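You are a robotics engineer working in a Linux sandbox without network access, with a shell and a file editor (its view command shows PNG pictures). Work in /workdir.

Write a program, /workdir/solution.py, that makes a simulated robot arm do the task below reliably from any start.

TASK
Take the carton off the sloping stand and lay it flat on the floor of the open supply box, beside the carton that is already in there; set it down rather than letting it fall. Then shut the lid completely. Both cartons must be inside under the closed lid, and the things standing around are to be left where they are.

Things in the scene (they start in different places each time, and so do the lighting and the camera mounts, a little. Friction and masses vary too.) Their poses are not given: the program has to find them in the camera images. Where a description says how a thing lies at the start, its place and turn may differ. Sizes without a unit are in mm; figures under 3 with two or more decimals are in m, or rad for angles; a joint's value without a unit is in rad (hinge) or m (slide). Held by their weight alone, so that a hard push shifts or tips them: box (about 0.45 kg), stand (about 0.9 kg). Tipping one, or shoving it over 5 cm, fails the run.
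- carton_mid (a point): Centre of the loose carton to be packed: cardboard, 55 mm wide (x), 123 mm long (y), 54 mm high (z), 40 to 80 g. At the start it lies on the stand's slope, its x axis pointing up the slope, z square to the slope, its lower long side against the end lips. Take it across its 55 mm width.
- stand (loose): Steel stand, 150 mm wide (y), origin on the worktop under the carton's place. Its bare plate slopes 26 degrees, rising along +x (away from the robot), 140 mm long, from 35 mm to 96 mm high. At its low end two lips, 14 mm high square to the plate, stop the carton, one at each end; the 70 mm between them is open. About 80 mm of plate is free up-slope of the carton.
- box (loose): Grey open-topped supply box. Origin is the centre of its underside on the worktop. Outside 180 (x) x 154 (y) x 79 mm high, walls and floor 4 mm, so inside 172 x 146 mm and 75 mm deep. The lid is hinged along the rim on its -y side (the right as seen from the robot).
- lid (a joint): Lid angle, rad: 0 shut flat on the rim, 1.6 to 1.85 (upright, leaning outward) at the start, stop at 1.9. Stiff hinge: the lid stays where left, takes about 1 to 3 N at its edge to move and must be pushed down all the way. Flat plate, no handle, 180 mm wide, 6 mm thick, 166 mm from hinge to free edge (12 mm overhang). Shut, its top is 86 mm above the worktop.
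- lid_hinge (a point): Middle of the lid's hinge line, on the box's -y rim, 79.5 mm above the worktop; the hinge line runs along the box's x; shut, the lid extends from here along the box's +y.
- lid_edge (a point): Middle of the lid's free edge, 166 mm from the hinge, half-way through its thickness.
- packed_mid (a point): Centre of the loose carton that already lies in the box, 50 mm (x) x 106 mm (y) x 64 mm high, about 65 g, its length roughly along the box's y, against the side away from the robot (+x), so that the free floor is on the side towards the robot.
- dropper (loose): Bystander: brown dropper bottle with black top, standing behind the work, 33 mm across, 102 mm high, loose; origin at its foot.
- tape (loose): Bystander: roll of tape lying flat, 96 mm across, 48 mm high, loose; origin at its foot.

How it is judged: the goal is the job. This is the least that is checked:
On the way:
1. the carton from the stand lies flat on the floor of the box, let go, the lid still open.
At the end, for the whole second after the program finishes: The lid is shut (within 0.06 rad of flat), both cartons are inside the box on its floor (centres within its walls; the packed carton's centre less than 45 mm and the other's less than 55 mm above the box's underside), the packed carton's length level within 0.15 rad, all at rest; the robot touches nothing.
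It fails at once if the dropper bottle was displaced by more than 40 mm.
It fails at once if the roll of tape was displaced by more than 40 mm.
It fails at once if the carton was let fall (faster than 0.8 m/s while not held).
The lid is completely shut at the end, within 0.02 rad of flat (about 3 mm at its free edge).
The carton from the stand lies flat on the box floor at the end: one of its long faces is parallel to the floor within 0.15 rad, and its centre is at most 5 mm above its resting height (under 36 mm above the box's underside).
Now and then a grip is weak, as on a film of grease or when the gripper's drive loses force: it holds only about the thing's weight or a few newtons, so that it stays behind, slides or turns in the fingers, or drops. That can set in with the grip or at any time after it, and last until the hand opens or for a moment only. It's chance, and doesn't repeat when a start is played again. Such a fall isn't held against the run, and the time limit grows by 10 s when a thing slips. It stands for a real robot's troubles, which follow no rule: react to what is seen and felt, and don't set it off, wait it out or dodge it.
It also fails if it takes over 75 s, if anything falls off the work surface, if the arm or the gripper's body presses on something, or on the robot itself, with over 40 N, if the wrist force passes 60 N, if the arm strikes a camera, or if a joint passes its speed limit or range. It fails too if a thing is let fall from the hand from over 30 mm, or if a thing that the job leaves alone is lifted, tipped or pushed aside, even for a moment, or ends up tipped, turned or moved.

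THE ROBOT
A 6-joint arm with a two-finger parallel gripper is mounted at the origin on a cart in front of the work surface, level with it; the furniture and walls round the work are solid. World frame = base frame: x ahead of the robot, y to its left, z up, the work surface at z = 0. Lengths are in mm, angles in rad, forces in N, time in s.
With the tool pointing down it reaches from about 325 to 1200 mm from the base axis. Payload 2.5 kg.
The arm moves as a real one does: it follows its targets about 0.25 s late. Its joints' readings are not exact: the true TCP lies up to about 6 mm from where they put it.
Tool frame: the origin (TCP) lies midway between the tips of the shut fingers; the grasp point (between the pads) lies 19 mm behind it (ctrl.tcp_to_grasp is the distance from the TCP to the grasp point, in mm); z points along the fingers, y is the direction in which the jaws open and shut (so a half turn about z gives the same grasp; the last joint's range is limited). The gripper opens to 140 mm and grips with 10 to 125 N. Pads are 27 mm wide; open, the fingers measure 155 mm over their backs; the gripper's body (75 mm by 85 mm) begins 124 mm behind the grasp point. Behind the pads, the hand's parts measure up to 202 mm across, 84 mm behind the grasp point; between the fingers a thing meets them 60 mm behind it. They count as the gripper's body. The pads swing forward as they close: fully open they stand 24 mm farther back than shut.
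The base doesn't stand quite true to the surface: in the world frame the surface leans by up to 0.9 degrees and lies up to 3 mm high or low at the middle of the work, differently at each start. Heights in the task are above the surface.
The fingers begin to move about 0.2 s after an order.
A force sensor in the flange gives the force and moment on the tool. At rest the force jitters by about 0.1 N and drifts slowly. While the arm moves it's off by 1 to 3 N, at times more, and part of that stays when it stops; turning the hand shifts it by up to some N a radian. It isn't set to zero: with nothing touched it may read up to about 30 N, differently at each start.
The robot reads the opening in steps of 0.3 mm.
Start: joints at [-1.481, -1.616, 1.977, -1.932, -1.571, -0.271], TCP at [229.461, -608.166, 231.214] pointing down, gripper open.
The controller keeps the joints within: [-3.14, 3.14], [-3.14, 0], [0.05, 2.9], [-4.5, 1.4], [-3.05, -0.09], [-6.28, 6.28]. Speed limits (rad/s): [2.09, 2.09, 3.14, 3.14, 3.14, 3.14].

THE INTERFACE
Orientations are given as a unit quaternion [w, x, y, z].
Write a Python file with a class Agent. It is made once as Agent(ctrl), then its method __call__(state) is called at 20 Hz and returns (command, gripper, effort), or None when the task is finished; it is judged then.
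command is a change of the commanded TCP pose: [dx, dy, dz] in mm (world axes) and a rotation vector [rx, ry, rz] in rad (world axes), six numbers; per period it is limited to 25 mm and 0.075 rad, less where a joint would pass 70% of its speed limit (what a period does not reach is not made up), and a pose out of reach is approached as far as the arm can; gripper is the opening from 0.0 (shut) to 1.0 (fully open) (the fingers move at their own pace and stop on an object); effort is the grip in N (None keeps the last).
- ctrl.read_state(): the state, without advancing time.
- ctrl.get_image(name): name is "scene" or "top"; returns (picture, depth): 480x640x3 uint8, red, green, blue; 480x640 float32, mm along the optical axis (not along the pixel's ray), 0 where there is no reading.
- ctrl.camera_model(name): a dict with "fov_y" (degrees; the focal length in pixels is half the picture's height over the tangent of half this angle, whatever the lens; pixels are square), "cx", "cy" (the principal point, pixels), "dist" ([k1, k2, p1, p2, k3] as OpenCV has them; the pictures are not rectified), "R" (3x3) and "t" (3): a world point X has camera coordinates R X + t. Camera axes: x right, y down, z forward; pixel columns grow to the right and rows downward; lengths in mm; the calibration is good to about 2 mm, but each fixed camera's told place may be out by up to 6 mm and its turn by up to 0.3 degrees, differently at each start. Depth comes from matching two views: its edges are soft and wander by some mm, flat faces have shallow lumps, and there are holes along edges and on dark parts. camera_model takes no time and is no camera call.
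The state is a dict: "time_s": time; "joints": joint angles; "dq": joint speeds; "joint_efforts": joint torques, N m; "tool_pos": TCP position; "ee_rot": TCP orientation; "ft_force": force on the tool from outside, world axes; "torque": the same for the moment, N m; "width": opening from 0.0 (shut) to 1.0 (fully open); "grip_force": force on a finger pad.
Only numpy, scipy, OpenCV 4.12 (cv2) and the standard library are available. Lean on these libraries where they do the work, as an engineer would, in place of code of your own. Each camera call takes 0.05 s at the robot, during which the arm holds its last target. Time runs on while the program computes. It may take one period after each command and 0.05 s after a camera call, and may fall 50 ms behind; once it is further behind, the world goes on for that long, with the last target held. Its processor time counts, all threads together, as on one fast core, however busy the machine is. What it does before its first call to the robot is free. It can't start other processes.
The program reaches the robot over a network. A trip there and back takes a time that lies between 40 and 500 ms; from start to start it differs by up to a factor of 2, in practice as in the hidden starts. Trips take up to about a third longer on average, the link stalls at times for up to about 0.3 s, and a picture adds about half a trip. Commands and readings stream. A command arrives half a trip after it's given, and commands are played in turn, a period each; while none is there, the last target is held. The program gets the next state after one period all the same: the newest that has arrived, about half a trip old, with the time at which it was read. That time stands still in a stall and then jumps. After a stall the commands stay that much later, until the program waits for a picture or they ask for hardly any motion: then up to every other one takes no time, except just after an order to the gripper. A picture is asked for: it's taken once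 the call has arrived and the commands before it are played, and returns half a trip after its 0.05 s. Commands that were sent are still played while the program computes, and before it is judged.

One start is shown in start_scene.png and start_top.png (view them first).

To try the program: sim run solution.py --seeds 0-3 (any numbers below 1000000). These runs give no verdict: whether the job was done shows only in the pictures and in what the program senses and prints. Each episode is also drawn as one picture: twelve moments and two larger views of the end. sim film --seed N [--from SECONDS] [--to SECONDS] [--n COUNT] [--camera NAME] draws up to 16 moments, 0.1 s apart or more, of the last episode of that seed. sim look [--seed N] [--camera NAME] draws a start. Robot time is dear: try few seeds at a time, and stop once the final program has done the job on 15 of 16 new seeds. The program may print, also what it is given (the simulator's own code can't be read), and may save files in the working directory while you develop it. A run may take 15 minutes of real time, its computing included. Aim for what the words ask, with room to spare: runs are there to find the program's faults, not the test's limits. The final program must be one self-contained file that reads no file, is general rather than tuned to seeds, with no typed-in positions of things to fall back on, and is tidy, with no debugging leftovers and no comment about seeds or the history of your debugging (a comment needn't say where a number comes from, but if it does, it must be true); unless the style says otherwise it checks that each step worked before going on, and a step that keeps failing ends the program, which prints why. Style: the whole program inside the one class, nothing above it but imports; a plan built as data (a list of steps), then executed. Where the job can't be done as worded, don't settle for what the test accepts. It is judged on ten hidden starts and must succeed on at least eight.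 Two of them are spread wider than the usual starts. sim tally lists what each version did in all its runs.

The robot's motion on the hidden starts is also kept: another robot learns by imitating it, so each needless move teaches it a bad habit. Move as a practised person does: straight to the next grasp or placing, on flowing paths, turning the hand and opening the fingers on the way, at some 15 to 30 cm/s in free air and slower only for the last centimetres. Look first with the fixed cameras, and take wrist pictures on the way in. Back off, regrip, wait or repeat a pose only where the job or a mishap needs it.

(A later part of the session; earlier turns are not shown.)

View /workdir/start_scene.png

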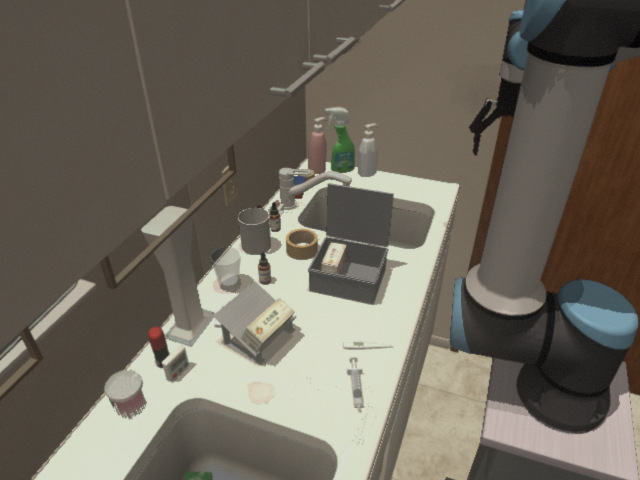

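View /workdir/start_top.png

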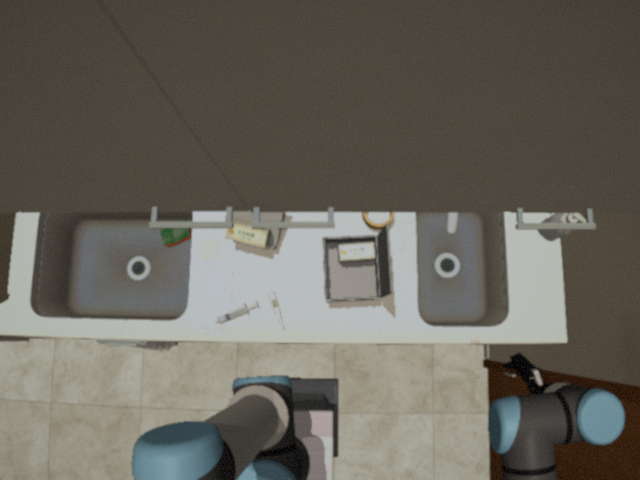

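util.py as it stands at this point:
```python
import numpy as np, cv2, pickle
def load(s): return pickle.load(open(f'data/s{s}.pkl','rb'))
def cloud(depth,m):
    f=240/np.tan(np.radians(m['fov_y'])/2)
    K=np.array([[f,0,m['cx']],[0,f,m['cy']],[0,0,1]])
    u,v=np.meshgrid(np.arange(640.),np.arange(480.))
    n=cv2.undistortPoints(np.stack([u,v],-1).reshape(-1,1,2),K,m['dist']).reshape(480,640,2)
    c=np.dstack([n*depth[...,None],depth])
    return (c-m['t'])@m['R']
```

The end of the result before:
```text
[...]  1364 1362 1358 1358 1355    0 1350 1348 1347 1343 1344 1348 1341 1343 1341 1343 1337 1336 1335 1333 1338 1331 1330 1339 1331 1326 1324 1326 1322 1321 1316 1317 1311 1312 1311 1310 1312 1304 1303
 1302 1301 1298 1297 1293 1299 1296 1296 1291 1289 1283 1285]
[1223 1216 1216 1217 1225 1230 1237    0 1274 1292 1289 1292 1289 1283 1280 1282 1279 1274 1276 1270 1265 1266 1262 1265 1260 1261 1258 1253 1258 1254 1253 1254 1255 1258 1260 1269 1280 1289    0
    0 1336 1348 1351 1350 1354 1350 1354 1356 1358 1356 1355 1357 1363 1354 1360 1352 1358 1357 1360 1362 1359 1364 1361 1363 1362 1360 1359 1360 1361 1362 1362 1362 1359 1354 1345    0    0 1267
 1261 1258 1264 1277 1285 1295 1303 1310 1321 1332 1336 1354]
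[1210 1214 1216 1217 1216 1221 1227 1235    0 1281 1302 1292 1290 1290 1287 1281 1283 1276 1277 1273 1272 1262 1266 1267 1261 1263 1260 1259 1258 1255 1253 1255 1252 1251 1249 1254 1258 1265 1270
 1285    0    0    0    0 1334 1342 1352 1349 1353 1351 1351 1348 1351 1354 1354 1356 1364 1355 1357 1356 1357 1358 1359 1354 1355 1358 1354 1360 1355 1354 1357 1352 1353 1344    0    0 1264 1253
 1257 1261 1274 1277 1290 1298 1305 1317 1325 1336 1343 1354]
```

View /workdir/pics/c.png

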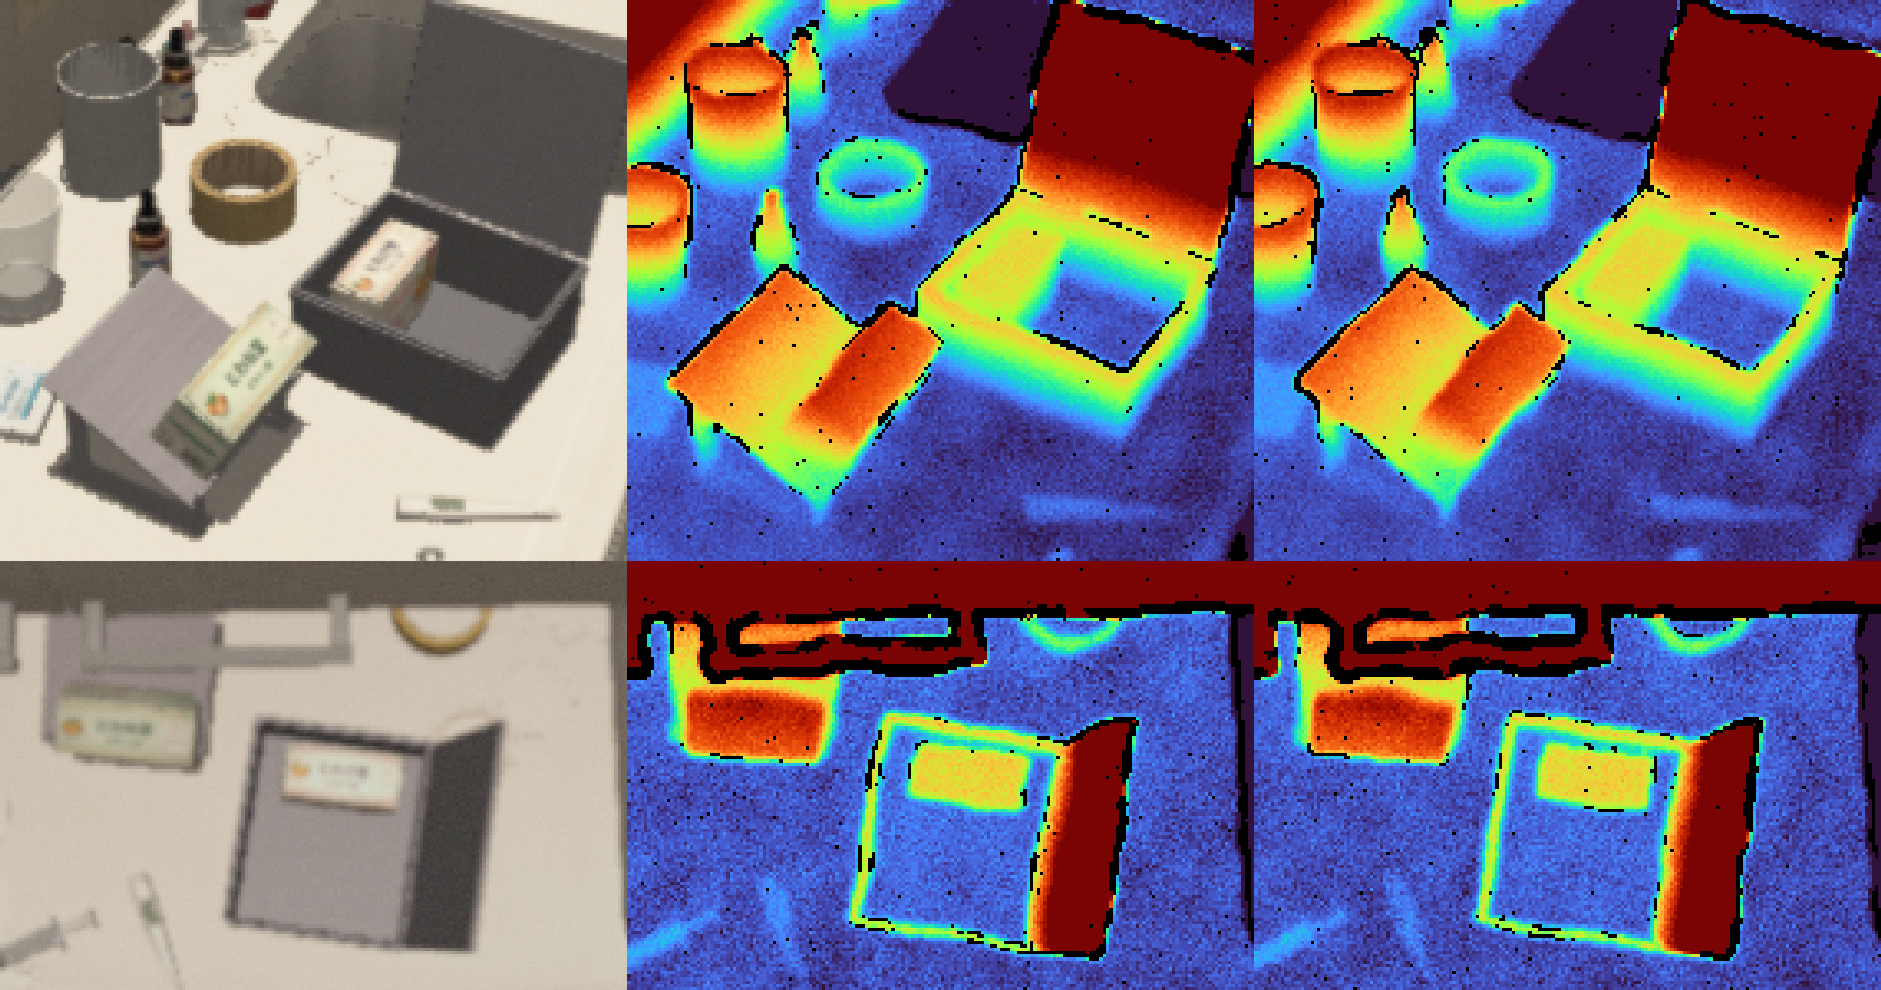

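```bash
cd /workdir; cat > perc.py <<'E'
import numpy as np, cv2, time
from scipy.optimize import least_squares
from scipy.spatial.transform import Rotation as Rot
from util import *
def frame(p=(0,0,0),r=(0,0,0)):
    T=np.eye(4);T[:3,:3]=cv2.Rodrigues(np.array(r,float))[0];T[:3,3]=p;return T
def local(T,P): return (P-T[:3,3])@T[:3,:3]
def facegap(P,eye,parts):
    best=np.full(len(P),1e9)
    for T,size in parts:
        h=np.array(size)/2; q=local(T,P); e=local(T,eye)
        out=np.maximum(abs(q)-h,0)**2; tot=out.sum(1)
        for a in range(3):
            if abs(e[a])>h[a]:
                dn=q[:,a]*np.sign(e[a])-h[a]
                d=np.copysign(np.sqrt(np.maximum(tot-out[:,a],0)+dn*dn),dn)
                best=np.where(abs(d)<abs(best),d,best)
    return best
def boxparts(v):
    B=frame((v[0],v[1],0),(0,0,v[2]))
    L=B@frame((0,-77,79.5),(v[3],0,0))@frame((0,83,3.5))
    return [(B@frame((0,75,39.5)),(180,4,79)),(B@frame((0,-75,39.5)),(180,4,79)),(B@frame((88,0,39.5)),(4,154,79)),(B@frame((-88,0,39.5)),(4,154,79)),(L,(180,166,6)),(B@frame((v[4],v[5],36),(0,0,v[6])),(50,106,64))]
S=np.radians(26)
def standparts(v):
    F=frame((v[0],v[1],0),(0,0,v[2]))@frame((0,0,v[5]),(0,-S,0))
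    return [(F,(55,123,54)),(F@frame((v[4],v[3],-29)),(140,150,4))]
def fit(views,parts,v0,scale,gate=(22,10),n=900):
    v=np.array(v0,float)
    for g in gate:
        sel=[]
        for P,eye in views:
            c=parts(v)[0][0][:3,3]; Q=P[(abs(P-c)<260).all(1)]
            Q=Q[abs(facegap(Q,eye,parts(v)))<g]; sel.append((Q[::max(1,len(Q)//n)],eye))
        r=least_squares(lambda x:np.concatenate([facegap(Q,e,parts(x)) for Q,e in sel]),v,x_scale=scale,loss='soft_l1',f_scale=2.5,max_nfev=12,ftol=1e-3)
        v=r.x
    return v,np.sqrt(np.mean(r.fun**2)),len(r.fun)
def level(P,ok):
    Q=P[ok];Q=Q[(abs(Q[:,2])<25)&(Q[:,0]>300)&(Q[:,0]<900)&(abs(Q[:,1])<450)][::5]
    A=np.c_[Q[:,:2]-(600,0),np.ones(len(Q))];k=np.ones(len(Q),bool)
    for th in (10,6,5,5):
        c=np.linalg.lstsq(A[k],Q[k,2],rcond=None)[0];k=abs(Q[:,2]-A@c)<th
    return frame((600,0,c[2]),(c[1],-c[0],0))@frame((-600,0,0)),c
def normals(P):
    G=cv2.blur(P.astype('f4'),(5,5));n=np.cross(cv2.Sobel(G,-1,0,1),cv2.Sobel(G,-1,1,0));return n/(np.linalg.norm(n,axis=2,keepdims=True)+1e-9)
def patches(m,least):
    n,l,st,_=cv2.connectedComponentsWithStats(m.astype('u1'),connectivity=4)
    return [l==i for i in np.argsort(-st[:,4]) if i and st[i,4]>least]
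def draw(im,m,W,parts,k,col):
    f=240/np.tan(np.radians(m['fov_y'])/2);K=np.array([[f,0,m['cx']],[0,f,m['cy']],[0,0,1]])
    import itertools
    for T,size in parts:
        c=np.array(list(itertools.product((-.5,.5),repeat=3)));X=(W@T)[:3,:3]@(c*size).T+(W@T)[:3,3:]
        u=cv2.projectPoints(X.T.copy(),cv2.Rodrigues(m['R'])[0],m['t'],K,m['dist'])[0][:,0]
        for i in range(8):
            for j in range(i):
                if abs(c[i]-c[j]).sum()==1: cv2.line(im,tuple(((u[i]+.5)*k-.5).round().astype(int)),tuple(((u[j]+.5)*k-.5).round().astype(int)),col)
if __name__=='__main__':
  np.set_printoptions(linewidth=200,precision=2,suppress=True);ims=[]
  for s in range(16):
   d=load(s)
   for suf in('','2'):
    V={};W={};C={}
    for n in('scene','top'):
        m=d[n+'_m'];D=d[n+suf][1];P=cloud(D,m);W[n],C[n]=level(P,D>0);P=local(W[n],P)
        ok=(D>0)&(P[...,0]>250)&(P[...,0]<900)&(abs(P[...,1])<550)
        V[n]=(P[ok&(P[...,2]>12)&(P[...,2]<270)],local(W[n],-m['R'].T@m['t']))
        if n=='scene':
            N=normals(P);z=P[...,2]
            for p in patches(ok&(z>110)&(z<260)&(N[...,1]>.7),400):
                Q=P[p];c=Q.mean(0);nn=np.linalg.svd(Q-c,full_matrices=False)[2][2];nn*=np.sign(nn[1])
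                yaw=np.arctan2(-nn[0],nn[1]);q=local(frame(c,(0,0,yaw)),Q);w=np.ptp(q[:,0])
                if 140<w<210:break
            ang=np.pi/2+np.arcsin(nn[2]);c=frame(c,(0,0,yaw))@(0,77-(c[2]-79.5)/np.tan(ang),0,1)
            b0=[c[0],c[1],yaw,ang,55,0,0]
            ps=patches(ok&(z>40)&(z<125)&(abs(N[...,2]-np.cos(S))<.07)&(N[...,0]<-.2),120)
            nn=N[ps[0]].mean(0);yaw=np.arctan2(-nn[1],-nn[0]);c=P[ps[0]].mean(0)
            q=local(frame(c,(0,0,yaw))@frame(r=(0,-S,0)),P[ok])
            lv=[(len(P[p]),round(local(frame(c,(0,0,yaw))@frame(r=(0,-S,0)),P[p].mean(0))[2])) for p in ps]
            F=frame(c,(0,0,yaw))@frame(r=(0,-S,0))
            top=max([p for p in ps if np.linalg.norm(P[p].mean(0)-c)<130],key=lambda p:local(F,P[p].mean(0))[2])
            c=P[top].mean(0)-27*F[:3,2];s0=[c[0],c[1],yaw,0,38,c[2]]
    t=time.time();bs=fit([V['scene']],boxparts,b0,[1,1,.01,.01,1,1,.02]);t1=time.time()-t
    bt=fit([V['top']],boxparts,bs[0],[1,1,.01,.01,1,1,.02],(25,15,10))
    ss=fit([V['scene']],standparts,s0,[1,1,.01,1,1,1])
    s1=ss[0].copy();s1[:2]+=(bt[0]-bs[0])[:2]
    st=fit([V['top']],lambda v:standparts(np.r_[v,s1[3:]]),s1[:3],[1,1,.01])
    print(s,'box',bs[0],'%.1f'%bs[1],'d',bt[0]-bs[0],'z %.1f %.1f'%(C['scene'][2],C['top'][2]));print('      stand',ss[0],'%.1f'%ss[1],'d',st[0]-s1[:3],lv,'%.2f'%t1)
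   if s in(0,3,10,11):
    row=[]
    for n,b,sv,r in(('scene',bs[0],ss[0],(170,380,200,420)),('top',bt[0],np.r_[st[0],s1[3:]],(160,370,200,420))):
        im=cv2.resize(d[n][0][...,::-1],None,fx=4,fy=4,interpolation=cv2.INTER_CUBIC);draw(im,d[n+'_m'],W[n],boxparts(b)+standparts(sv),4,(0,0,255));row.append(im[r[0]*4:r[1]*4,r[2]*4:r[3]*4])
    ims.append(np.hstack(row))
  cv2.imwrite('pics/a.png',np.vstack(ims[:2]));cv2.imwrite('pics/b.png',np.vstack(ims[2:]))
E
OMP_NUM_THREADS=1 python3 perc.py
```

View /workdir/pics/a.png

```text
0 box [ 475.38 -213.1     0.12    1.64   49.66    7.24    0.  ] 3.0 d [12.17  2.05  0.01 -0.   -0.97  4.06 -0.01] z 0.5 11.7
      stand [640.3  115.17  -0.26 -15.79  38.67  72.75] 2.6 d [-5.07 -0.02  0.01] [(841, 0), (314, 57)] 0.06
0 box [ 475.83 -212.98    0.11    1.64   47.59   19.58    0.01] 3.1 d [11.82  1.71  0.01 -0.01  0.14 -8.89 -0.02] z 0.4 11.6
      stand [641.13 115.17  -0.25 -16.77  38.42  73.41] 2.8 d [-4.6   0.42 -0.02] [(687, 0), (452, 57)] 0.06
1 box [ 586.74 -229.     -0.04    1.72   53.58   -8.94   -0.01] 3.3 d [-5.1   8.96 -0.    0.02 -1.69 -6.6  -0.  ] z -5.5 1.1
      stand [593.87  31.36   0.15   6.94  33.26  71.79] 2.6 d [-2.08  2.72  0.02] [(823, 0), (266, 56)] 0.04
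1 box [ 586.7  -228.43   -0.04    1.72   54.02   -9.66   -0.  ] 2.9 d [-4.55  7.34 -0.01  0.02 -0.91 -0.96  0.01] z -5.6 1.4
      stand [595.34  31.36   0.15   6.78  33.56  72.43] 2.5 d [-2.69  5.78 -0.01] [(805, 0), (310, 55)] 0.05
2 box [ 491.69 -213.46   -0.23    1.76   48.44   -8.34    0.07] 2.9 d [ 9.72 -6.45 -0.01 -0.   -2.16  2.9  -0.09] z -6.0 2.0
      stand [626.23 152.18  -0.05  -8.98  35.28  72.82] 2.9 d [-4.41  4.98 -0.  ] [(1046, 0), (251, 57)] 0.05
2 box [ 492.3  -213.27   -0.22    1.76   49.22   -2.48    0.06] 2.9 d [ 8.85 -7.15 -0.01 -0.   -3.05  1.08 -0.12] z -6.2 2.1
      stand [626.42 152.45  -0.04  -9.01  34.98  72.93] 2.6 d [-4.22  4.23 -0.01] [(979, 0), (349, 56)] 0.04
3 box [ 526.68 -146.06   -0.16    1.84   52.96   -5.6     0.12] 2.8 d [-0.49 -7.11 -0.03  0.   -1.36  5.42 -0.1 ] z 0.1 3.2
      stand [627.85  25.78  -0.12   4.96  37.88  74.5 ] 2.7 d [-4.63  6.19 -0.01] [(580, 0), (248, 57)] 0.05
3 box [ 526.84 -145.91   -0.16    1.84   54.36   -5.2     0.08] 3.0 d [-0.45 -7.39 -0.01  0.   -3.06  2.31 -0.03] z 0.2 3.1
      stand [627.23  25.69  -0.14   4.79  37.82  74.26] 2.6 d [-4.04  5.72  0.01] [(713, 0), (214, 55)] 0.05
4 box [ 621.58 -236.83   -0.17    1.7    52.02    4.11    0.15] 3.3 d [ -4.65  -0.01  -0.    -0.01   1.89 -12.66  -0.07] z 4.1 -3.3
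      stand [556.66  94.5   -0.18  -5.2   37.97  71.92] 2.8 d [ 3.73  4.44 -0.  ] [(660, 0), (229, 57)] 0.05
4 box [ 622.3  -237.51   -0.17    1.71   52.61   -2.44    0.1 ] 3.0 d [-4.38  1.2   0.02 -0.01 -0.52 -4.79  0.  ] z 3.8 -3.2
      stand [557.93  95.52  -0.22  -0.93  37.68  72.87] 2.7 d [3.41 2.1  0.04] [(899, 0), (375, 56)] 0.05
5 box [ 560.88 -252.55   -0.23    1.82   49.77   -2.44    0.11] 3.1 d [-5.19 -3.73  0.01 -0.03 -0.11 -0.98 -0.09] z 3.5 0.2
      stand [627.74 127.29  -0.23 -16.52  38.73  73.25] 2.8 d [-1.21  8.54  0.04] [(747, 0), (384, 54)] 0.05
5 box [ 561.67 -253.31   -0.23    1.82   49.15    3.47    0.07] 3.1 d [-5.87 -2.22  0.   -0.02  0.53 -6.41 -0.04] z 3.5 0.1
      stand [627.43 127.9   -0.25 -15.86  38.6   73.16] 2.7 d [0.41 6.04 0.06] [(520, 0), (365, 55), (170, 1)] 0.05
6 box [ 525.7  -136.77   -0.08    1.79   55.94  -21.12    0.03] 2.8 d [-3.24 -5.65 -0.    0.02  0.68  0.67  0.01] z 8.1 5.6
      stand [589.21  86.13  -0.15   7.98  37.37  72.2 ] 2.8 d [-0.36  3.82  0.09] [(921, 0), (332, 56)] 0.06
6 box [ 526.08 -137.12   -0.08    1.79   55.95  -21.45    0.01] 2.9 d [-3.06 -4.02 -0.    0.02  1.17 -6.5   0.07] z 7.9 5.2
      stand [589.35  86.12  -0.15   8.44  38.03  71.6 ] 2.8 d [-2.75  2.87  0.07] [(871, 0), (247, 57)] 0.06
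7 box [ 574.29 -293.27    0.17    1.74   47.68  -12.09   -0.05] 3.3 d [ 9.04 -2.79 -0.01 -0.03  1.53  0.06  0.05] z -1.6 3.8
      stand [607.97 139.98  -0.26  -4.11  38.59  73.43] 2.7 d [-4.34  4.65  0.04] [(1013, 0), (204, 57), (172, 57)] 0.04
7 box [ 574.   -292.96    0.17    1.75   46.86  -14.     -0.06] 3.3 d [ 8.63 -2.49  0.   -0.03  2.39  1.68  0.01] z -1.5 3.9
      stand [607.19 138.9   -0.24  -3.11  38.66  73.32] 2.7 d [-2.12  8.28  0.03] [(881, 0), (421, 57)] 0.05
8 box [ 504.87 -269.18   -0.07    1.71   52.83  -13.61    0.06] 3.1 d [-3.73  1.72  0.   -0.02 -4.11 -1.91  0.03] z -0.2 3.8
      stand [582.07 169.82   0.15  -3.22  35.38  71.81] 2.5 d [-4.27  2.37 -0.01] [(1117, 0), (356, 57)] 0.07
8 box [ 506.55 -270.07   -0.07    1.7    50.45  -14.34    0.09] 3.1 d [-6.11  3.68  0.    0.   -0.28 -3.62 -0.03] z -0.0 4.3
      stand [581.69 170.52   0.16  -4.93  37.04  70.82] 2.7 d [-1.98  0.9  -0.02] [(998, 0), (429, 57)] 0.05
9 box [ 470.15 -188.47   -0.15    1.79   49.08  -13.74    0.06] 2.8 d [12.55 -3.61 -0.01  0.01 -0.04  6.65 -0.1 ] z -1.8 -1.6
      stand [624.62 156.37   0.01   2.82  40.18  70.75] 2.8 d [-3.86  3.09  0.03] [(1180, 0), (140, 57), (130, 54)] 0.05
9 box [ 471.   -188.49   -0.15    1.79   49.26  -12.14    0.05] 3.0 d [11.74 -3.79 -0.01  0.    0.76  0.9  -0.05] z -1.7 -1.2
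      stand [624.62 155.44  -0.01   5.63  44.83  70.64] 2.7 d [-2.86  5.36  0.04] [(1044, 0), (164, 57), (122, 54)] 0.06
10 box [ 479.26 -237.71    0.18    1.83   52.01    4.21    0.  ] 3.2 d [ 6.98 -2.71 -0.02 -0.01 -3.89 -1.08  0.06] z 4.3 0.3
      stand [548.82 -11.06  -0.4  -17.15  38.12  72.88] 2.8 d [-4.86  3.57 -0.01] [(701, 0), (232, 57)] 0.04
10 box [ 478.98 -237.53    0.17    1.83   53.61    2.24    0.02] 3.3 d [ 6.41 -2.78 -0.01 -0.01 -4.28 -0.02  0.06] z 4.2 0.3
      stand [548.85 -12.03  -0.42 -15.87  37.61  73.85] 2.8 d [-2.15  6.97  0.02] [(405, 0), (302, 57)] 0.04
11 box [ 476.96 -297.87   -0.18    1.81   54.24    4.7    -0.01] 3.4 d [-2.16  1.26  0.   -0.01 -1.03 -3.65 -0.05] z -4.0 -2.4
      stand [566.53 137.78  -0.32  -7.47  38.26  74.49] 2.6 d [-1.15  5.84 -0.01] [(762, 0), (469, 56)] 0.05
11 box [ 477.31 -297.73   -0.19    1.8    54.35    2.5     0.03] 3.2 d [-3.41  0.97  0.01 -0.01  0.53  0.83 -0.1 ] z -3.8 -2.4
      stand [565.81 138.36  -0.32  -8.19  38.63  73.06] 2.8 d [-1.08  1.64 -0.01] [(526, 0), (317, -58), (306, -56)] 0.04
12 box [ 559.21 -227.06   -0.21    1.72   55.47  -18.      0.  ] 2.9 d [ 2.81  4.57  0.02 -0.   -1.79  3.59 -0.01] z 0.7 3.3
      stand [655.3   83.72  -0.2  -12.66  38.37  73.73] 2.7 d [-2.63  2.08  0.03] [(734, 0), (245, 56)] 0.05
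12 box [ 559.17 -227.67   -0.21    1.71   54.8   -15.82    0.06] 3.0 d [ 3.49  5.03  0.02  0.01 -2.47 -1.71 -0.03] z 0.8 3.2
      stand [654.75  83.61  -0.17 -14.1   35.76  73.79] 2.8 d [-2.77  0.86 -0.01] [(656, 0), (369, 56)] 0.04
13 box [ 518.76 -215.57   -0.25    1.7    55.14  -18.65    0.02] 3.1 d [10.34  2.21 -0.02  0.01  2.43  3.5  -0.01] z 2.8 4.7
      stand [629.46 193.59  -0.05 -15.5   39.49  72.21] 2.8 d [-3.1   2.69  0.05] [(1055, 0), (262, 56), (211, 56)] 0.05
13 box [ 518.07 -215.75   -0.26    1.7    57.73  -16.79    0.04] 2.8 d [11.52  1.68 -0.    0.01 -2.07 -0.67 -0.05] z 2.9 4.9
      stand [631.37 192.91  -0.02 -17.23  35.26  73.69] 2.9 d [-5.33  3.27  0.03] [(1033, 0), (215, 57), (154, 55)] 0.05
14 box [ 599.25 -180.3     0.11    1.73   45.26   10.92   -0.02] 3.1 d [-3.26  2.89 -0.    0.    2.21 -7.37  0.04] z -3.7 0.4
      stand [582.2  138.78   0.22  -6.09  33.61  72.14] 2.5 d [-0.91  2.71  0.01] [(1023, 0), (310, 57)] 0.05
14 box [ 600.54 -180.34    0.1     1.73   45.61    3.03    0.03] 3.1 d [-3.42  2.75  0.    0.    1.81  3.21 -0.03] z -3.6 0.3
      stand [662.45 159.58   0.2  -12.81 -32.33  52.02] 4.0 d [-0.02 -6.55  0.  ] [(811, 0)] 0.05
15 box [ 463.04 -287.15   -0.07    1.81   53.85   -1.66    0.03] 3.3 d [ 4.53  2.81  0.01  0.01  2.96  0.87 -0.08] z -5.1 -1.4
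      stand [661.05 203.65  -0.05 -15.1   37.04  73.42] 2.7 d [-8.57  6.24  0.04] [(1017, 0), (442, 56)] 0.05
15 box [ 461.72 -286.67   -0.08    1.81   55.48   -0.08    0.01] 3.2 d [ 5.88  2.47 -0.    0.01  2.3   0.28 -0.06] z -5.2 -1.2
      stand [661.49 202.57  -0.02 -15.06  36.15  74.02] 2.7 d [-7.25  6.58 -0.  ] [(1022, 0), (167, 56), (138, 55)] 0.03
```

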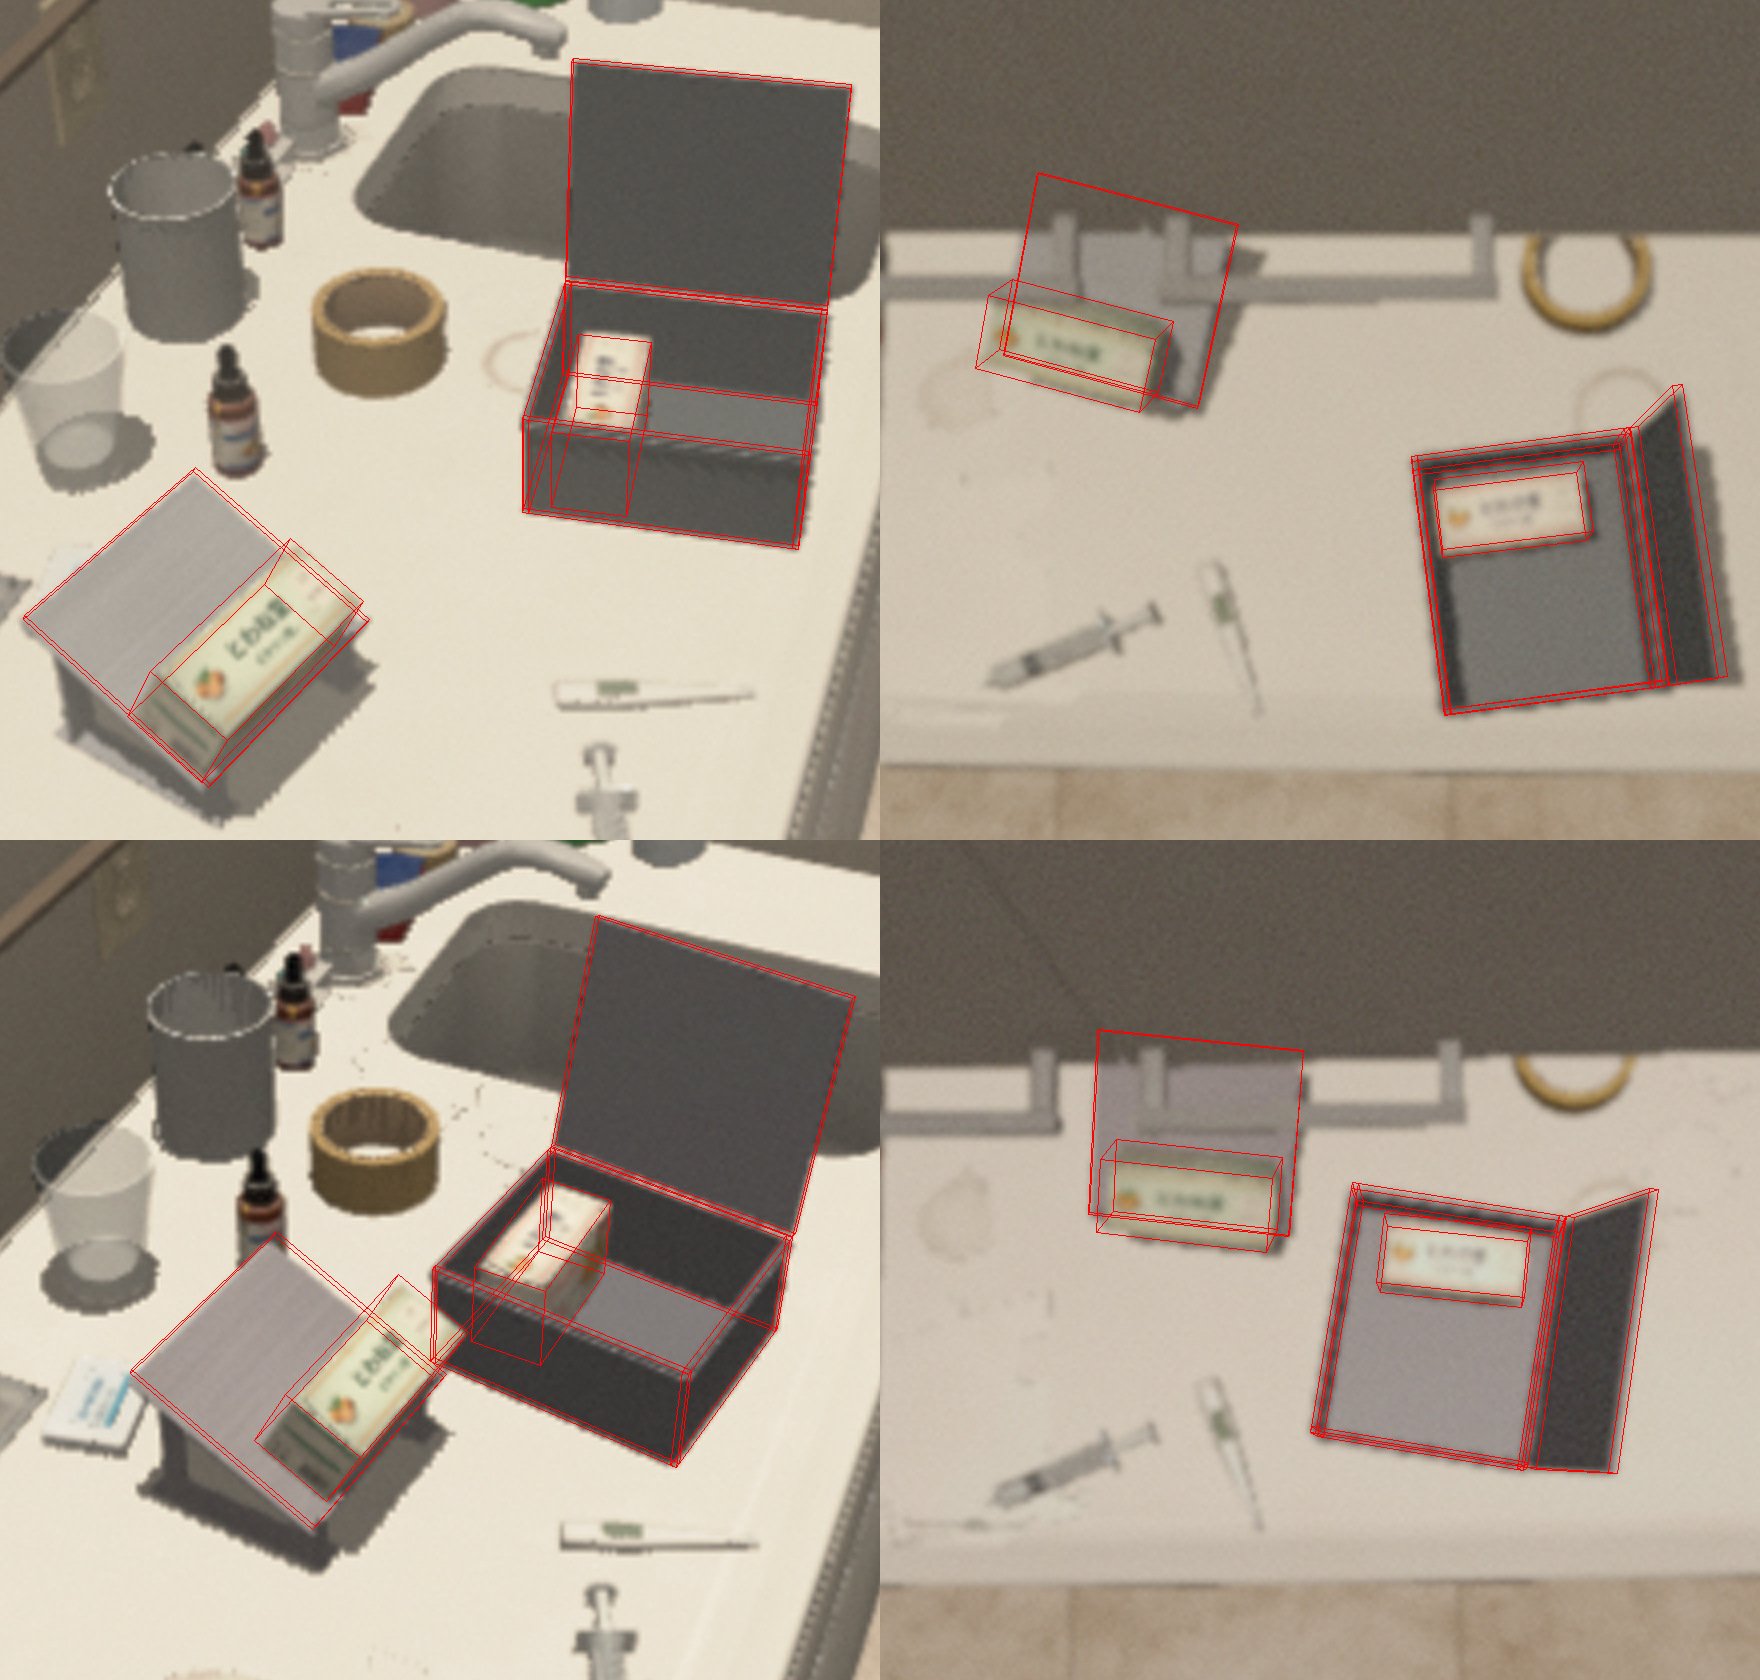

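```bash
cd /workdir; cat > exp1.py <<'E'
import numpy as np, pickle
from scipy.spatial.transform import Rotation as Rot
class Agent:
    def __init__(s,c):
        s.c=c;s.st=c.read_state();s.p=s.st['tool_pos'].copy();s.R=Rot.from_quat(s.st['ee_rot'],scalar_first=True);s.g=1.;s.log=[];s.pics={};s.gen=s.run()
    def __call__(s,st):
        s.st=st;s.log.append((st,s.p.copy(),s.g));return next(s.gen,None)
    def go(s,p,R,T):
        n=int(T*20);dp=np.array(p)-s.p;dr=(R*s.R.inv()).as_rotvec();w=np.diff(.5-.5*np.cos(np.linspace(0,np.pi,n+1)))
        for k in w:
            s.p=s.p+dp*k;yield np.r_[dp*k,dr*k],s.g,20
        s.R=R
    def wait(s,T):
        for i in range(int(T*20)): yield np.zeros(6),s.g,20
    def run(s):
        R=Rot.from_matrix(np.array([[0,-1,0],[-1,0,0],[0,0,-1.]]))
        yield from s.go((330,-300,300),R,1.6)
        yield from s.go((420,100,260),R,2)
        yield from s.go((420,400,260),R,1.6)
        yield from s.wait(.6)
        for w in(95,70,55,0):
            s.g=w/140;yield from s.wait(1.0)
            s.pics[w]=(s.c.get_image('scene'),s.c.read_state())
        for i in range(10):
            s.p=s.p+(0,0,-2);yield np.array([0,0,-2.,0,0,0]),s.g,20
        yield from s.wait(1)
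        pickle.dump((s.log,s.pics,s.c.camera_model('scene')),open('data/e1.pkl','wb'))
E
sim run exp1.py --seeds 0; ls pics; python3 - <<'E'
from util import *
np.set_printoptions(linewidth=200,precision=2,suppress=True)
log,pics,m=pickle.load(open('data/e1.pkl','rb'))
for i,(st,p,g) in enumerate(log):
    if 60<i<140 or i>190: print(i,'%.2f'%st['time_s'],p,st['tool_pos'],st['ft_force'],'%.0f %.1f %.1f'%(g*140,st['width']*140,st['grip_force']))
o=[];o2=[]
for w,((im,D),st) in pics.items():
    P=cloud(D,m);q=P-st['tool_pos'];k=(D>0)&(abs(q[...,0])<120)&(abs(q[...,1])<60)&(q[...,2]>-20)&(q[...,2]<220)
    a=np.zeros((480,480,3),'u1')+255
    for j in range(0,480,20): a[j]=220;a[:,j]=220
    for x in q[k]: cv2.circle(a,(int(240-2*x[0]),int(440-2*x[2])),1,(0,0,0))
    o.append(a);o2.append(cv2.resize(im[...,::-1],(480,360)))
cv2.imwrite('pics/a.png',np.vstack([np.hstack(o),np.hstack(o2)]))
E
```

View /workdir/pics/a.png

```text
seed 0: ran (13.33 s)
  peaks (forces smoothed over 0.04 s; joint_speed as a share of its limit): {'wrist_N': 0.89, 'joint_speed': 0.38}
seed 0 drawn, picture: /workdir/pics/film_19_0.png
1 run
a.png
b.png
c.png
film_19_0.png
61 3.02 [404.23  29.89 267.01] [386.93 -59.68 275.98] [ 3.47  1.56 -5.87] 140 140.0 0.0
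62 3.07 [406.82  41.42 265.86] [390.23 -44.97 274.52] [ 4.02  3.97 -6.74] 140 140.0 0.0
63 3.11 [409.22  52.08 264.79] [392.87 -32.95 273.31] [ 5.15  4.78 -7.27] 140 140.0 0.0
64 3.16 [411.41  61.8  263.82] [395.95 -18.91 271.92] [ 3.7   3.61 -7.77] 140 140.0 0.0
65 3.22 [413.37  70.53 262.95] [399.35  -3.16 270.36] [ 3.8   2.83 -6.1 ] 140 140.0 0.0
66 3.27 [415.1   78.2  262.18] [402.08   9.72 269.07] [ 4.34  3.66 -6.16] 140 140.0 0.0
67 3.32 [416.57  84.78 261.52] [404.66  21.94 267.86] [ 4.74  2.5  -6.91] 140 140.0 0.0
68 3.37 [417.8   90.21 260.98] [407.05  33.41 266.72] [ 3.96  2.63 -7.13] 140 140.0 0.0
69 3.42 [418.76  94.47 260.55] [409.23  44.08 265.66] [ 3.28  3.57 -6.74] 140 140.0 0.0
70 3.47 [419.45  97.54 260.25] [411.23  53.88 264.67] [ 3.64  4.41 -7.01] 140 140.0 0.0
71 3.52 [419.86  99.38 260.06] [413.    62.75 263.79] [ 4.38  4.4  -7.76] 140 140.0 0.0
72 3.57 [420. 100. 260.] [414.55  70.62 263.01] [ 4.05  2.99 -7.04] 140 140.0 0.0
73 3.62 [420.   100.72 260.  ] [415.87  77.43 262.31] [ 3.78  3.5  -8.02] 140 140.0 0.0
74 3.67 [420.   102.88 260.  ] [416.96  83.14 261.73] [ 3.75  4.18 -7.09] 140 140.0 0.0
75 3.72 [420.   106.46 260.  ] [417.8   87.75 261.24] [ 3.95  3.84 -7.51] 140 140.0 0.0
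76 3.77 [420.   111.42 260.  ] [418.46  91.36 260.9 ] [ 4.2   3.29 -6.77] 140 140.0 0.0
77 3.82 [420.   117.71 260.  ] [418.93  94.39 260.64] [ 5.04  3.26 -6.91] 140 140.0 0.0
78 3.87 [420.   125.28 260.  ] [419.27  97.24 260.43] [ 4.09  3.22 -7.35] 140 140.0 0.0
79 3.92 [420.   134.05 260.  ] [419.52 100.32 260.29] [ 4.1   3.4  -7.72] 140 140.0 0.0
80 3.97 [420.   143.93 260.  ] [419.74 103.94 260.22] [ 3.79  2.84 -7.49] 140 140.0 0.0
81 4.02 [420.   154.84 260.  ] [419.89 108.33 260.15] [ 3.58  3.83 -6.77] 140 140.0 0.0
82 4.07 [420.   166.66 260.  ] [420.06 113.63 260.12] [ 3.99  2.57 -5.99] 140 140.0 0.0
83 4.12 [420.   179.29 260.  ] [420.21 119.91 260.11] [ 4.69  1.71 -6.93] 140 140.0 0.0
84 4.17 [420.  192.6 260. ] [420.35 127.24 260.1 ] [ 3.66  1.8  -7.22] 140 140.0 0.0
85 4.22 [420.   206.46 260.  ] [420.51 135.56 260.11] [ 4.75  2.   -6.22] 140 140.0 0.0
86 4.26 [420.   220.74 260.  ] [420.65 143.27 260.11] [ 4.59  1.71 -6.68] 140 140.0 0.0
87 4.32 [420.  235.3 260. ] [420.86 155.14 260.15] [ 3.79  3.17 -7.01] 140 140.0 0.0
88 4.36 [420. 250. 260.] [421.02 164.33 260.19] [ 3.89  2.78 -7.76] 140 140.0 0.0
89 4.41 [420.  264.7 260. ] [421.18 176.08 260.2 ] [ 3.22  4.05 -6.9 ] 140 140.0 0.0
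90 4.46 [420.   279.26 260.  ] [421.37 188.51 260.27] [ 4.96  3.48 -7.29] 140 140.0 0.0
91 4.52 [420.   293.54 260.  ] [421.56 203.72 260.33] [ 4.06  3.18 -7.54] 140 140.0 0.0
92 4.57 [420.  307.4 260. ] [421.7  217.24 260.38] [ 4.77  3.33 -7.53] 140 140.0 0.0
93 4.62 [420.   320.71 260.  ] [421.83 231.07 260.45] [ 3.81  2.66 -7.09] 140 140.0 0.0
94 4.67 [420.   333.34 260.  ] [421.9  245.07 260.49] [ 4.1   2.38 -7.84] 140 140.0 0.0
95 4.72 [420.   345.16 260.  ] [421.95 259.14 260.53] [ 3.67  2.81 -6.9 ] 140 140.0 0.0
96 4.77 [420.   356.07 260.  ] [421.98 273.11 260.56] [ 2.79  2.24 -6.56] 140 140.0 0.0
97 4.82 [420.   365.95 260.  ] [421.96 286.89 260.6 ] [ 4.37  3.19 -7.53] 140 140.0 0.0
98 4.87 [420.   374.72 260.  ] [421.91 300.32 260.62] [ 4.22  3.04 -6.68] 140 140.0 0.0
99 4.92 [420.   382.29 260.  ] [421.82 313.25 260.6 ] [ 4.86  3.91 -6.59] 140 140.0 0.0
100 4.97 [420.   388.58 260.  ] [421.72 325.59 260.59] [ 4.35  3.62 -6.3 ] 140 140.0 0.0
101 5.02 [420.   393.54 260.  ] [421.59 337.23 260.57] [ 4.53  3.34 -7.11] 140 140.0 0.0
102 5.07 [420.   397.12 260.  ] [421.42 348.01 260.52] [ 4.13  3.23 -8.1 ] 140 140.0 0.0
103 5.12 [420.   399.28 260.  ] [421.26 357.84 260.46] [ 3.23  3.91 -7.36] 140 140.0 0.0
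104 5.17 [420. 400. 260.] [421.09 366.66 260.41] [ 3.3   2.38 -7.45] 140 140.0 0.0
105 5.22 [420. 400. 260.] [420.91 374.34 260.36] [ 4.91  3.37 -6.52] 140 140.0 0.0
106 5.27 [420. 400. 260.] [420.71 380.81 260.27] [ 4.66  3.27 -6.81] 140 140.0 0.0
107 5.32 [420. 400. 260.] [420.56 386.02 260.2 ] [ 4.3   4.12 -8.2 ] 140 140.0 0.0
108 5.37 [420. 400. 260.] [420.42 390.01 260.14] [ 3.98  4.13 -6.42] 140 140.0 0.0
109 5.42 [420. 400. 260.] [420.3  392.96 260.17] [ 3.67  4.   -7.47] 140 140.0 0.0
110 5.47 [420. 400. 260.] [420.2  395.08 260.09] [ 3.71  3.85 -6.87] 140 140.0 0.0
111 5.52 [420. 400. 260.] [420.14 396.58 260.06] [ 3.77  3.05 -6.76] 140 140.0 0.0
112 5.57 [420. 400. 260.] [420.1  397.65 260.04] [ 3.85  3.21 -6.87] 140 140.0 0.0
113 5.62 [420. 400. 260.] [420.07 398.38 260.03] [ 3.61  3.71 -6.71] 140 140.0 0.0
114 5.67 [420. 400. 260.] [420.05 398.88 260.01] [ 4.27  3.42 -6.66] 140 140.0 0.0
115 5.72 [420. 400. 260.] [420.04 399.23 260.01] [ 4.27  3.25 -7.3 ] 140 140.0 0.0
116 5.77 [420. 400. 260.] [420.04 399.46 260.  ] [ 4.21  3.28 -7.18] 140 140.0 0.0
117 5.82 [420. 400. 260.] [420.02 399.64 260.  ] [ 4.3   3.61 -7.01] 95 140.0 0.0
118 5.87 [420. 400. 260.] [420.02 399.75 260.02] [ 4.2   3.48 -6.92] 95 140.0 0.0
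119 5.92 [420. 400. 260.] [420.01 399.83 260.01] [ 4.43  3.4  -7.07] 95 140.0 0.0
120 5.97 [420. 400. 260.] [420.01 399.89 260.01] [ 4.19  3.1  -6.86] 95 140.0 0.0
121 6.02 [420. 400. 260.] [420.01 399.92 260.01] [ 4.11  3.6  -7.09] 95 140.0 0.0
122 6.07 [420. 400. 260.] [420.01 399.95 260.03] [ 4.3   3.51 -7.15] 95 135.9 0.0
123 6.12 [420. 400. 260.] [420.01 399.95 260.  ] [ 4.23  3.49 -7.63] 95 123.8 0.0
124 6.17 [420. 400. 260.] [420.01 399.95 260.  ] [ 3.96  3.57 -7.34] 95 111.5 0.0
125 6.22 [420. 400. 260.] [420.   399.97 260.01] [ 4.14  3.41 -7.47] 95 98.8 0.0
126 6.27 [420. 400. 260.] [420.   399.97 260.  ] [ 4.24  3.18 -7.25] 95 95.0 0.0
127 6.32 [420. 400. 260.] [420.   399.99 260.01] [ 4.32  3.37 -7.31] 95 95.0 0.0
128 6.37 [420. 400. 260.] [420.01 399.97 260.01] [ 4.16  3.43 -7.16] 95 95.0 0.0
129 6.41 [420. 400. 260.] [420.   399.99 260.01] [ 4.32  3.58 -7.25] 95 95.0 0.0
130 6.47 [420. 400. 260.] [420.01 399.98 260.01] [ 4.1   3.53 -7.  ] 95 95.0 0.0
131 6.52 [420. 400. 260.] [420.   399.99 260.  ] [ 4.27  3.44 -7.2 ] 95 95.0 0.0
132 6.57 [420. 400. 260.] [420.01 399.98 260.01] [ 4.24  3.3  -7.36] 95 95.0 0.0
133 6.62 [420. 400. 260.] [420.01 399.99 260.02] [ 4.28  3.77 -7.16] 95 95.0 0.0
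134 6.67 [420. 400. 260.] [420.01 399.98 260.01] [ 4.2   3.31 -7.29] 95 95.0 0.0
135 6.72 [420. 400. 260.] [420.   399.99 260.  ] [ 3.96  3.33 -7.2 ] 95 95.0 0.0
136 6.77 [420. 400. 260.] [420.   399.99 260.  ] [ 4.27  3.36 -7.12] 95 95.0 0.0
137 6.98 [420. 400. 260.] [420.   399.98 260.  ] [ 4.14  3.57 -7.1 ] 70 95.0 0.0
138 7.03 [420. 400. 260.] [420.02 399.99 260.01] [ 4.35  3.2  -7.24] 70 95.0 0.0
139 7.08 [420. 400. 260.] [420.01 399.99 260.02] [ 4.5   3.44 -7.42] 70 95.0 0.0
191 10.02 [420. 400. 260.] [420.03 399.98 260.03] [ 3.98  3.3  -6.88] 0 0.0 0.0
192 10.07 [420. 400. 260.] [420.01 399.98 260.  ] [ 4.27  3.17 -6.89] 0 0.0 0.0
193 10.12 [420. 400. 260.] [420.02 399.99 260.01] [ 4.54  3.25 -6.97] 0 0.0 0.0
194 10.17 [420. 400. 260.] [420.01 399.99 260.01] [ 4.    3.41 -6.93] 0 0.0 0.0
195 10.22 [420. 400. 260.] [420.02 399.99 260.01] [ 4.23  3.28 -7.04] 0 0.0 0.0
196 10.27 [420. 400. 260.] [420.01 399.96 259.99] [ 4.29  3.62 -7.21] 0 0.0 0.0
197 10.51 [420. 400. 258.] [420.   400.   260.01] [ 4.31  3.51 -6.95] 0 0.0 0.0
198 10.56 [420. 400. 256.] [420.02 399.98 260.02] [ 4.08  3.51 -6.88] 0 0.0 0.0
199 10.61 [420. 400. 254.] [420.01 399.99 259.97] [ 4.23  3.21 -6.98] 0 0.0 0.0
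200 10.66 [420. 400. 252.] [420.05 400.   259.78] [ 4.81  2.9  -6.58] 0 0.0 0.0
201 10.71 [420. 400. 250.] [420.08 400.01 259.19] [ 4.21  3.19 -6.39] 0 0.0 0.0
202 10.76 [420. 400. 248.] [420.06 400.02 258.22] [ 3.52  3.11 -6.12] 0 0.0 0.0
203 10.81 [420. 400. 246.] [420.07 400.02 256.97] [ 3.78  3.17 -6.22] 0 0.0 0.0
204 10.86 [420. 400. 244.] [420.07 400.02 255.5 ] [ 3.82  3.54 -6.4 ] 0 0.0 0.0
205 10.91 [420. 400. 242.] [420.06 400.01 253.89] [ 4.76  3.46 -6.86] 0 0.0 0.0
206 10.95 [420. 400. 240.] [420.04 400.02 252.43] [ 4.53  3.43 -7.12] 0 0.0 0.0
207 11.00 [420. 400. 240.] [420.04 400.   250.61] [ 4.46  3.62 -7.41] 0 0.0 0.0
208 11.06 [420. 400. 240.] [420.04 400.01 248.44] [ 4.35  3.36 -6.53] 0 0.0 0.0
209 11.11 [420. 400. 240.] [420.03 400.   246.53] [ 3.61  3.01 -7.35] 0 0.0 0.0
210 11.16 [420. 400. 240.] [420.01 400.   244.83] [ 3.33  3.86 -7.47] 0 0.0 0.0
211 11.21 [420. 400. 240.] [419.98 399.98 243.46] [ 3.77  3.95 -7.43] 0 0.0 0.0
212 11.26 [420. 400. 240.] [419.98 399.97 242.45] [ 3.4   3.04 -6.91] 0 0.0 0.0
213 11.31 [420. 400. 240.] [419.98 399.98 241.71] [ 3.53  3.4  -7.17] 0 0.0 0.0
214 11.36 [420. 400. 240.] [420.   399.96 241.18] [ 3.36  3.62 -7.1 ] 0 0.0 0.0
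215 11.41 [420. 400. 240.] [420.   399.98 240.82] [ 3.91  3.32 -7.1 ] 0 0.0 0.0
216 11.46 [420. 400. 240.] [420.   399.98 240.57] [ 4.22  3.45 -6.96] 0 0.0 0.0
217 11.51 [420. 400. 240.] [419.98 399.99 240.37] [ 3.88  3.67 -7.22] 0 0.0 0.0
218 11.56 [420. 400. 240.] [420.01 399.98 240.28] [ 3.78  3.59 -6.73] 0 0.0 0.0
219 11.61 [420. 400. 240.] [420.01 399.97 240.18] [ 3.69  3.67 -6.88] 0 0.0 0.0
220 11.66 [420. 400. 240.] [420.   399.98 240.12] [ 3.89  3.64 -6.62] 0 0.0 0.0
221 11.70 [420. 400. 240.] [420.   399.99 240.1 ] [ 3.88  3.65 -7.09] 0 0.0 0.0
222 11.76 [420. 400. 240.] [420.01 400.   240.08] [ 3.9   3.76 -6.79] 0 0.0 0.0
223 11.80 [420. 400. 240.] [420.02 399.99 240.07] [ 4.25  3.8  -6.71] 0 0.0 0.0
224 11.86 [420. 400. 240.] [420.   400.   240.04] [ 4.1   4.   -6.59] 0 0.0 0.0
225 11.91 [420. 400. 240.] [420.   399.99 240.02] [ 3.93  3.59 -6.62] 0 0.0 0.0
226 11.96 [420. 400. 240.] [420.   399.98 240.02] [ 4.21  3.71 -6.89] 0 0.0 0.0
```

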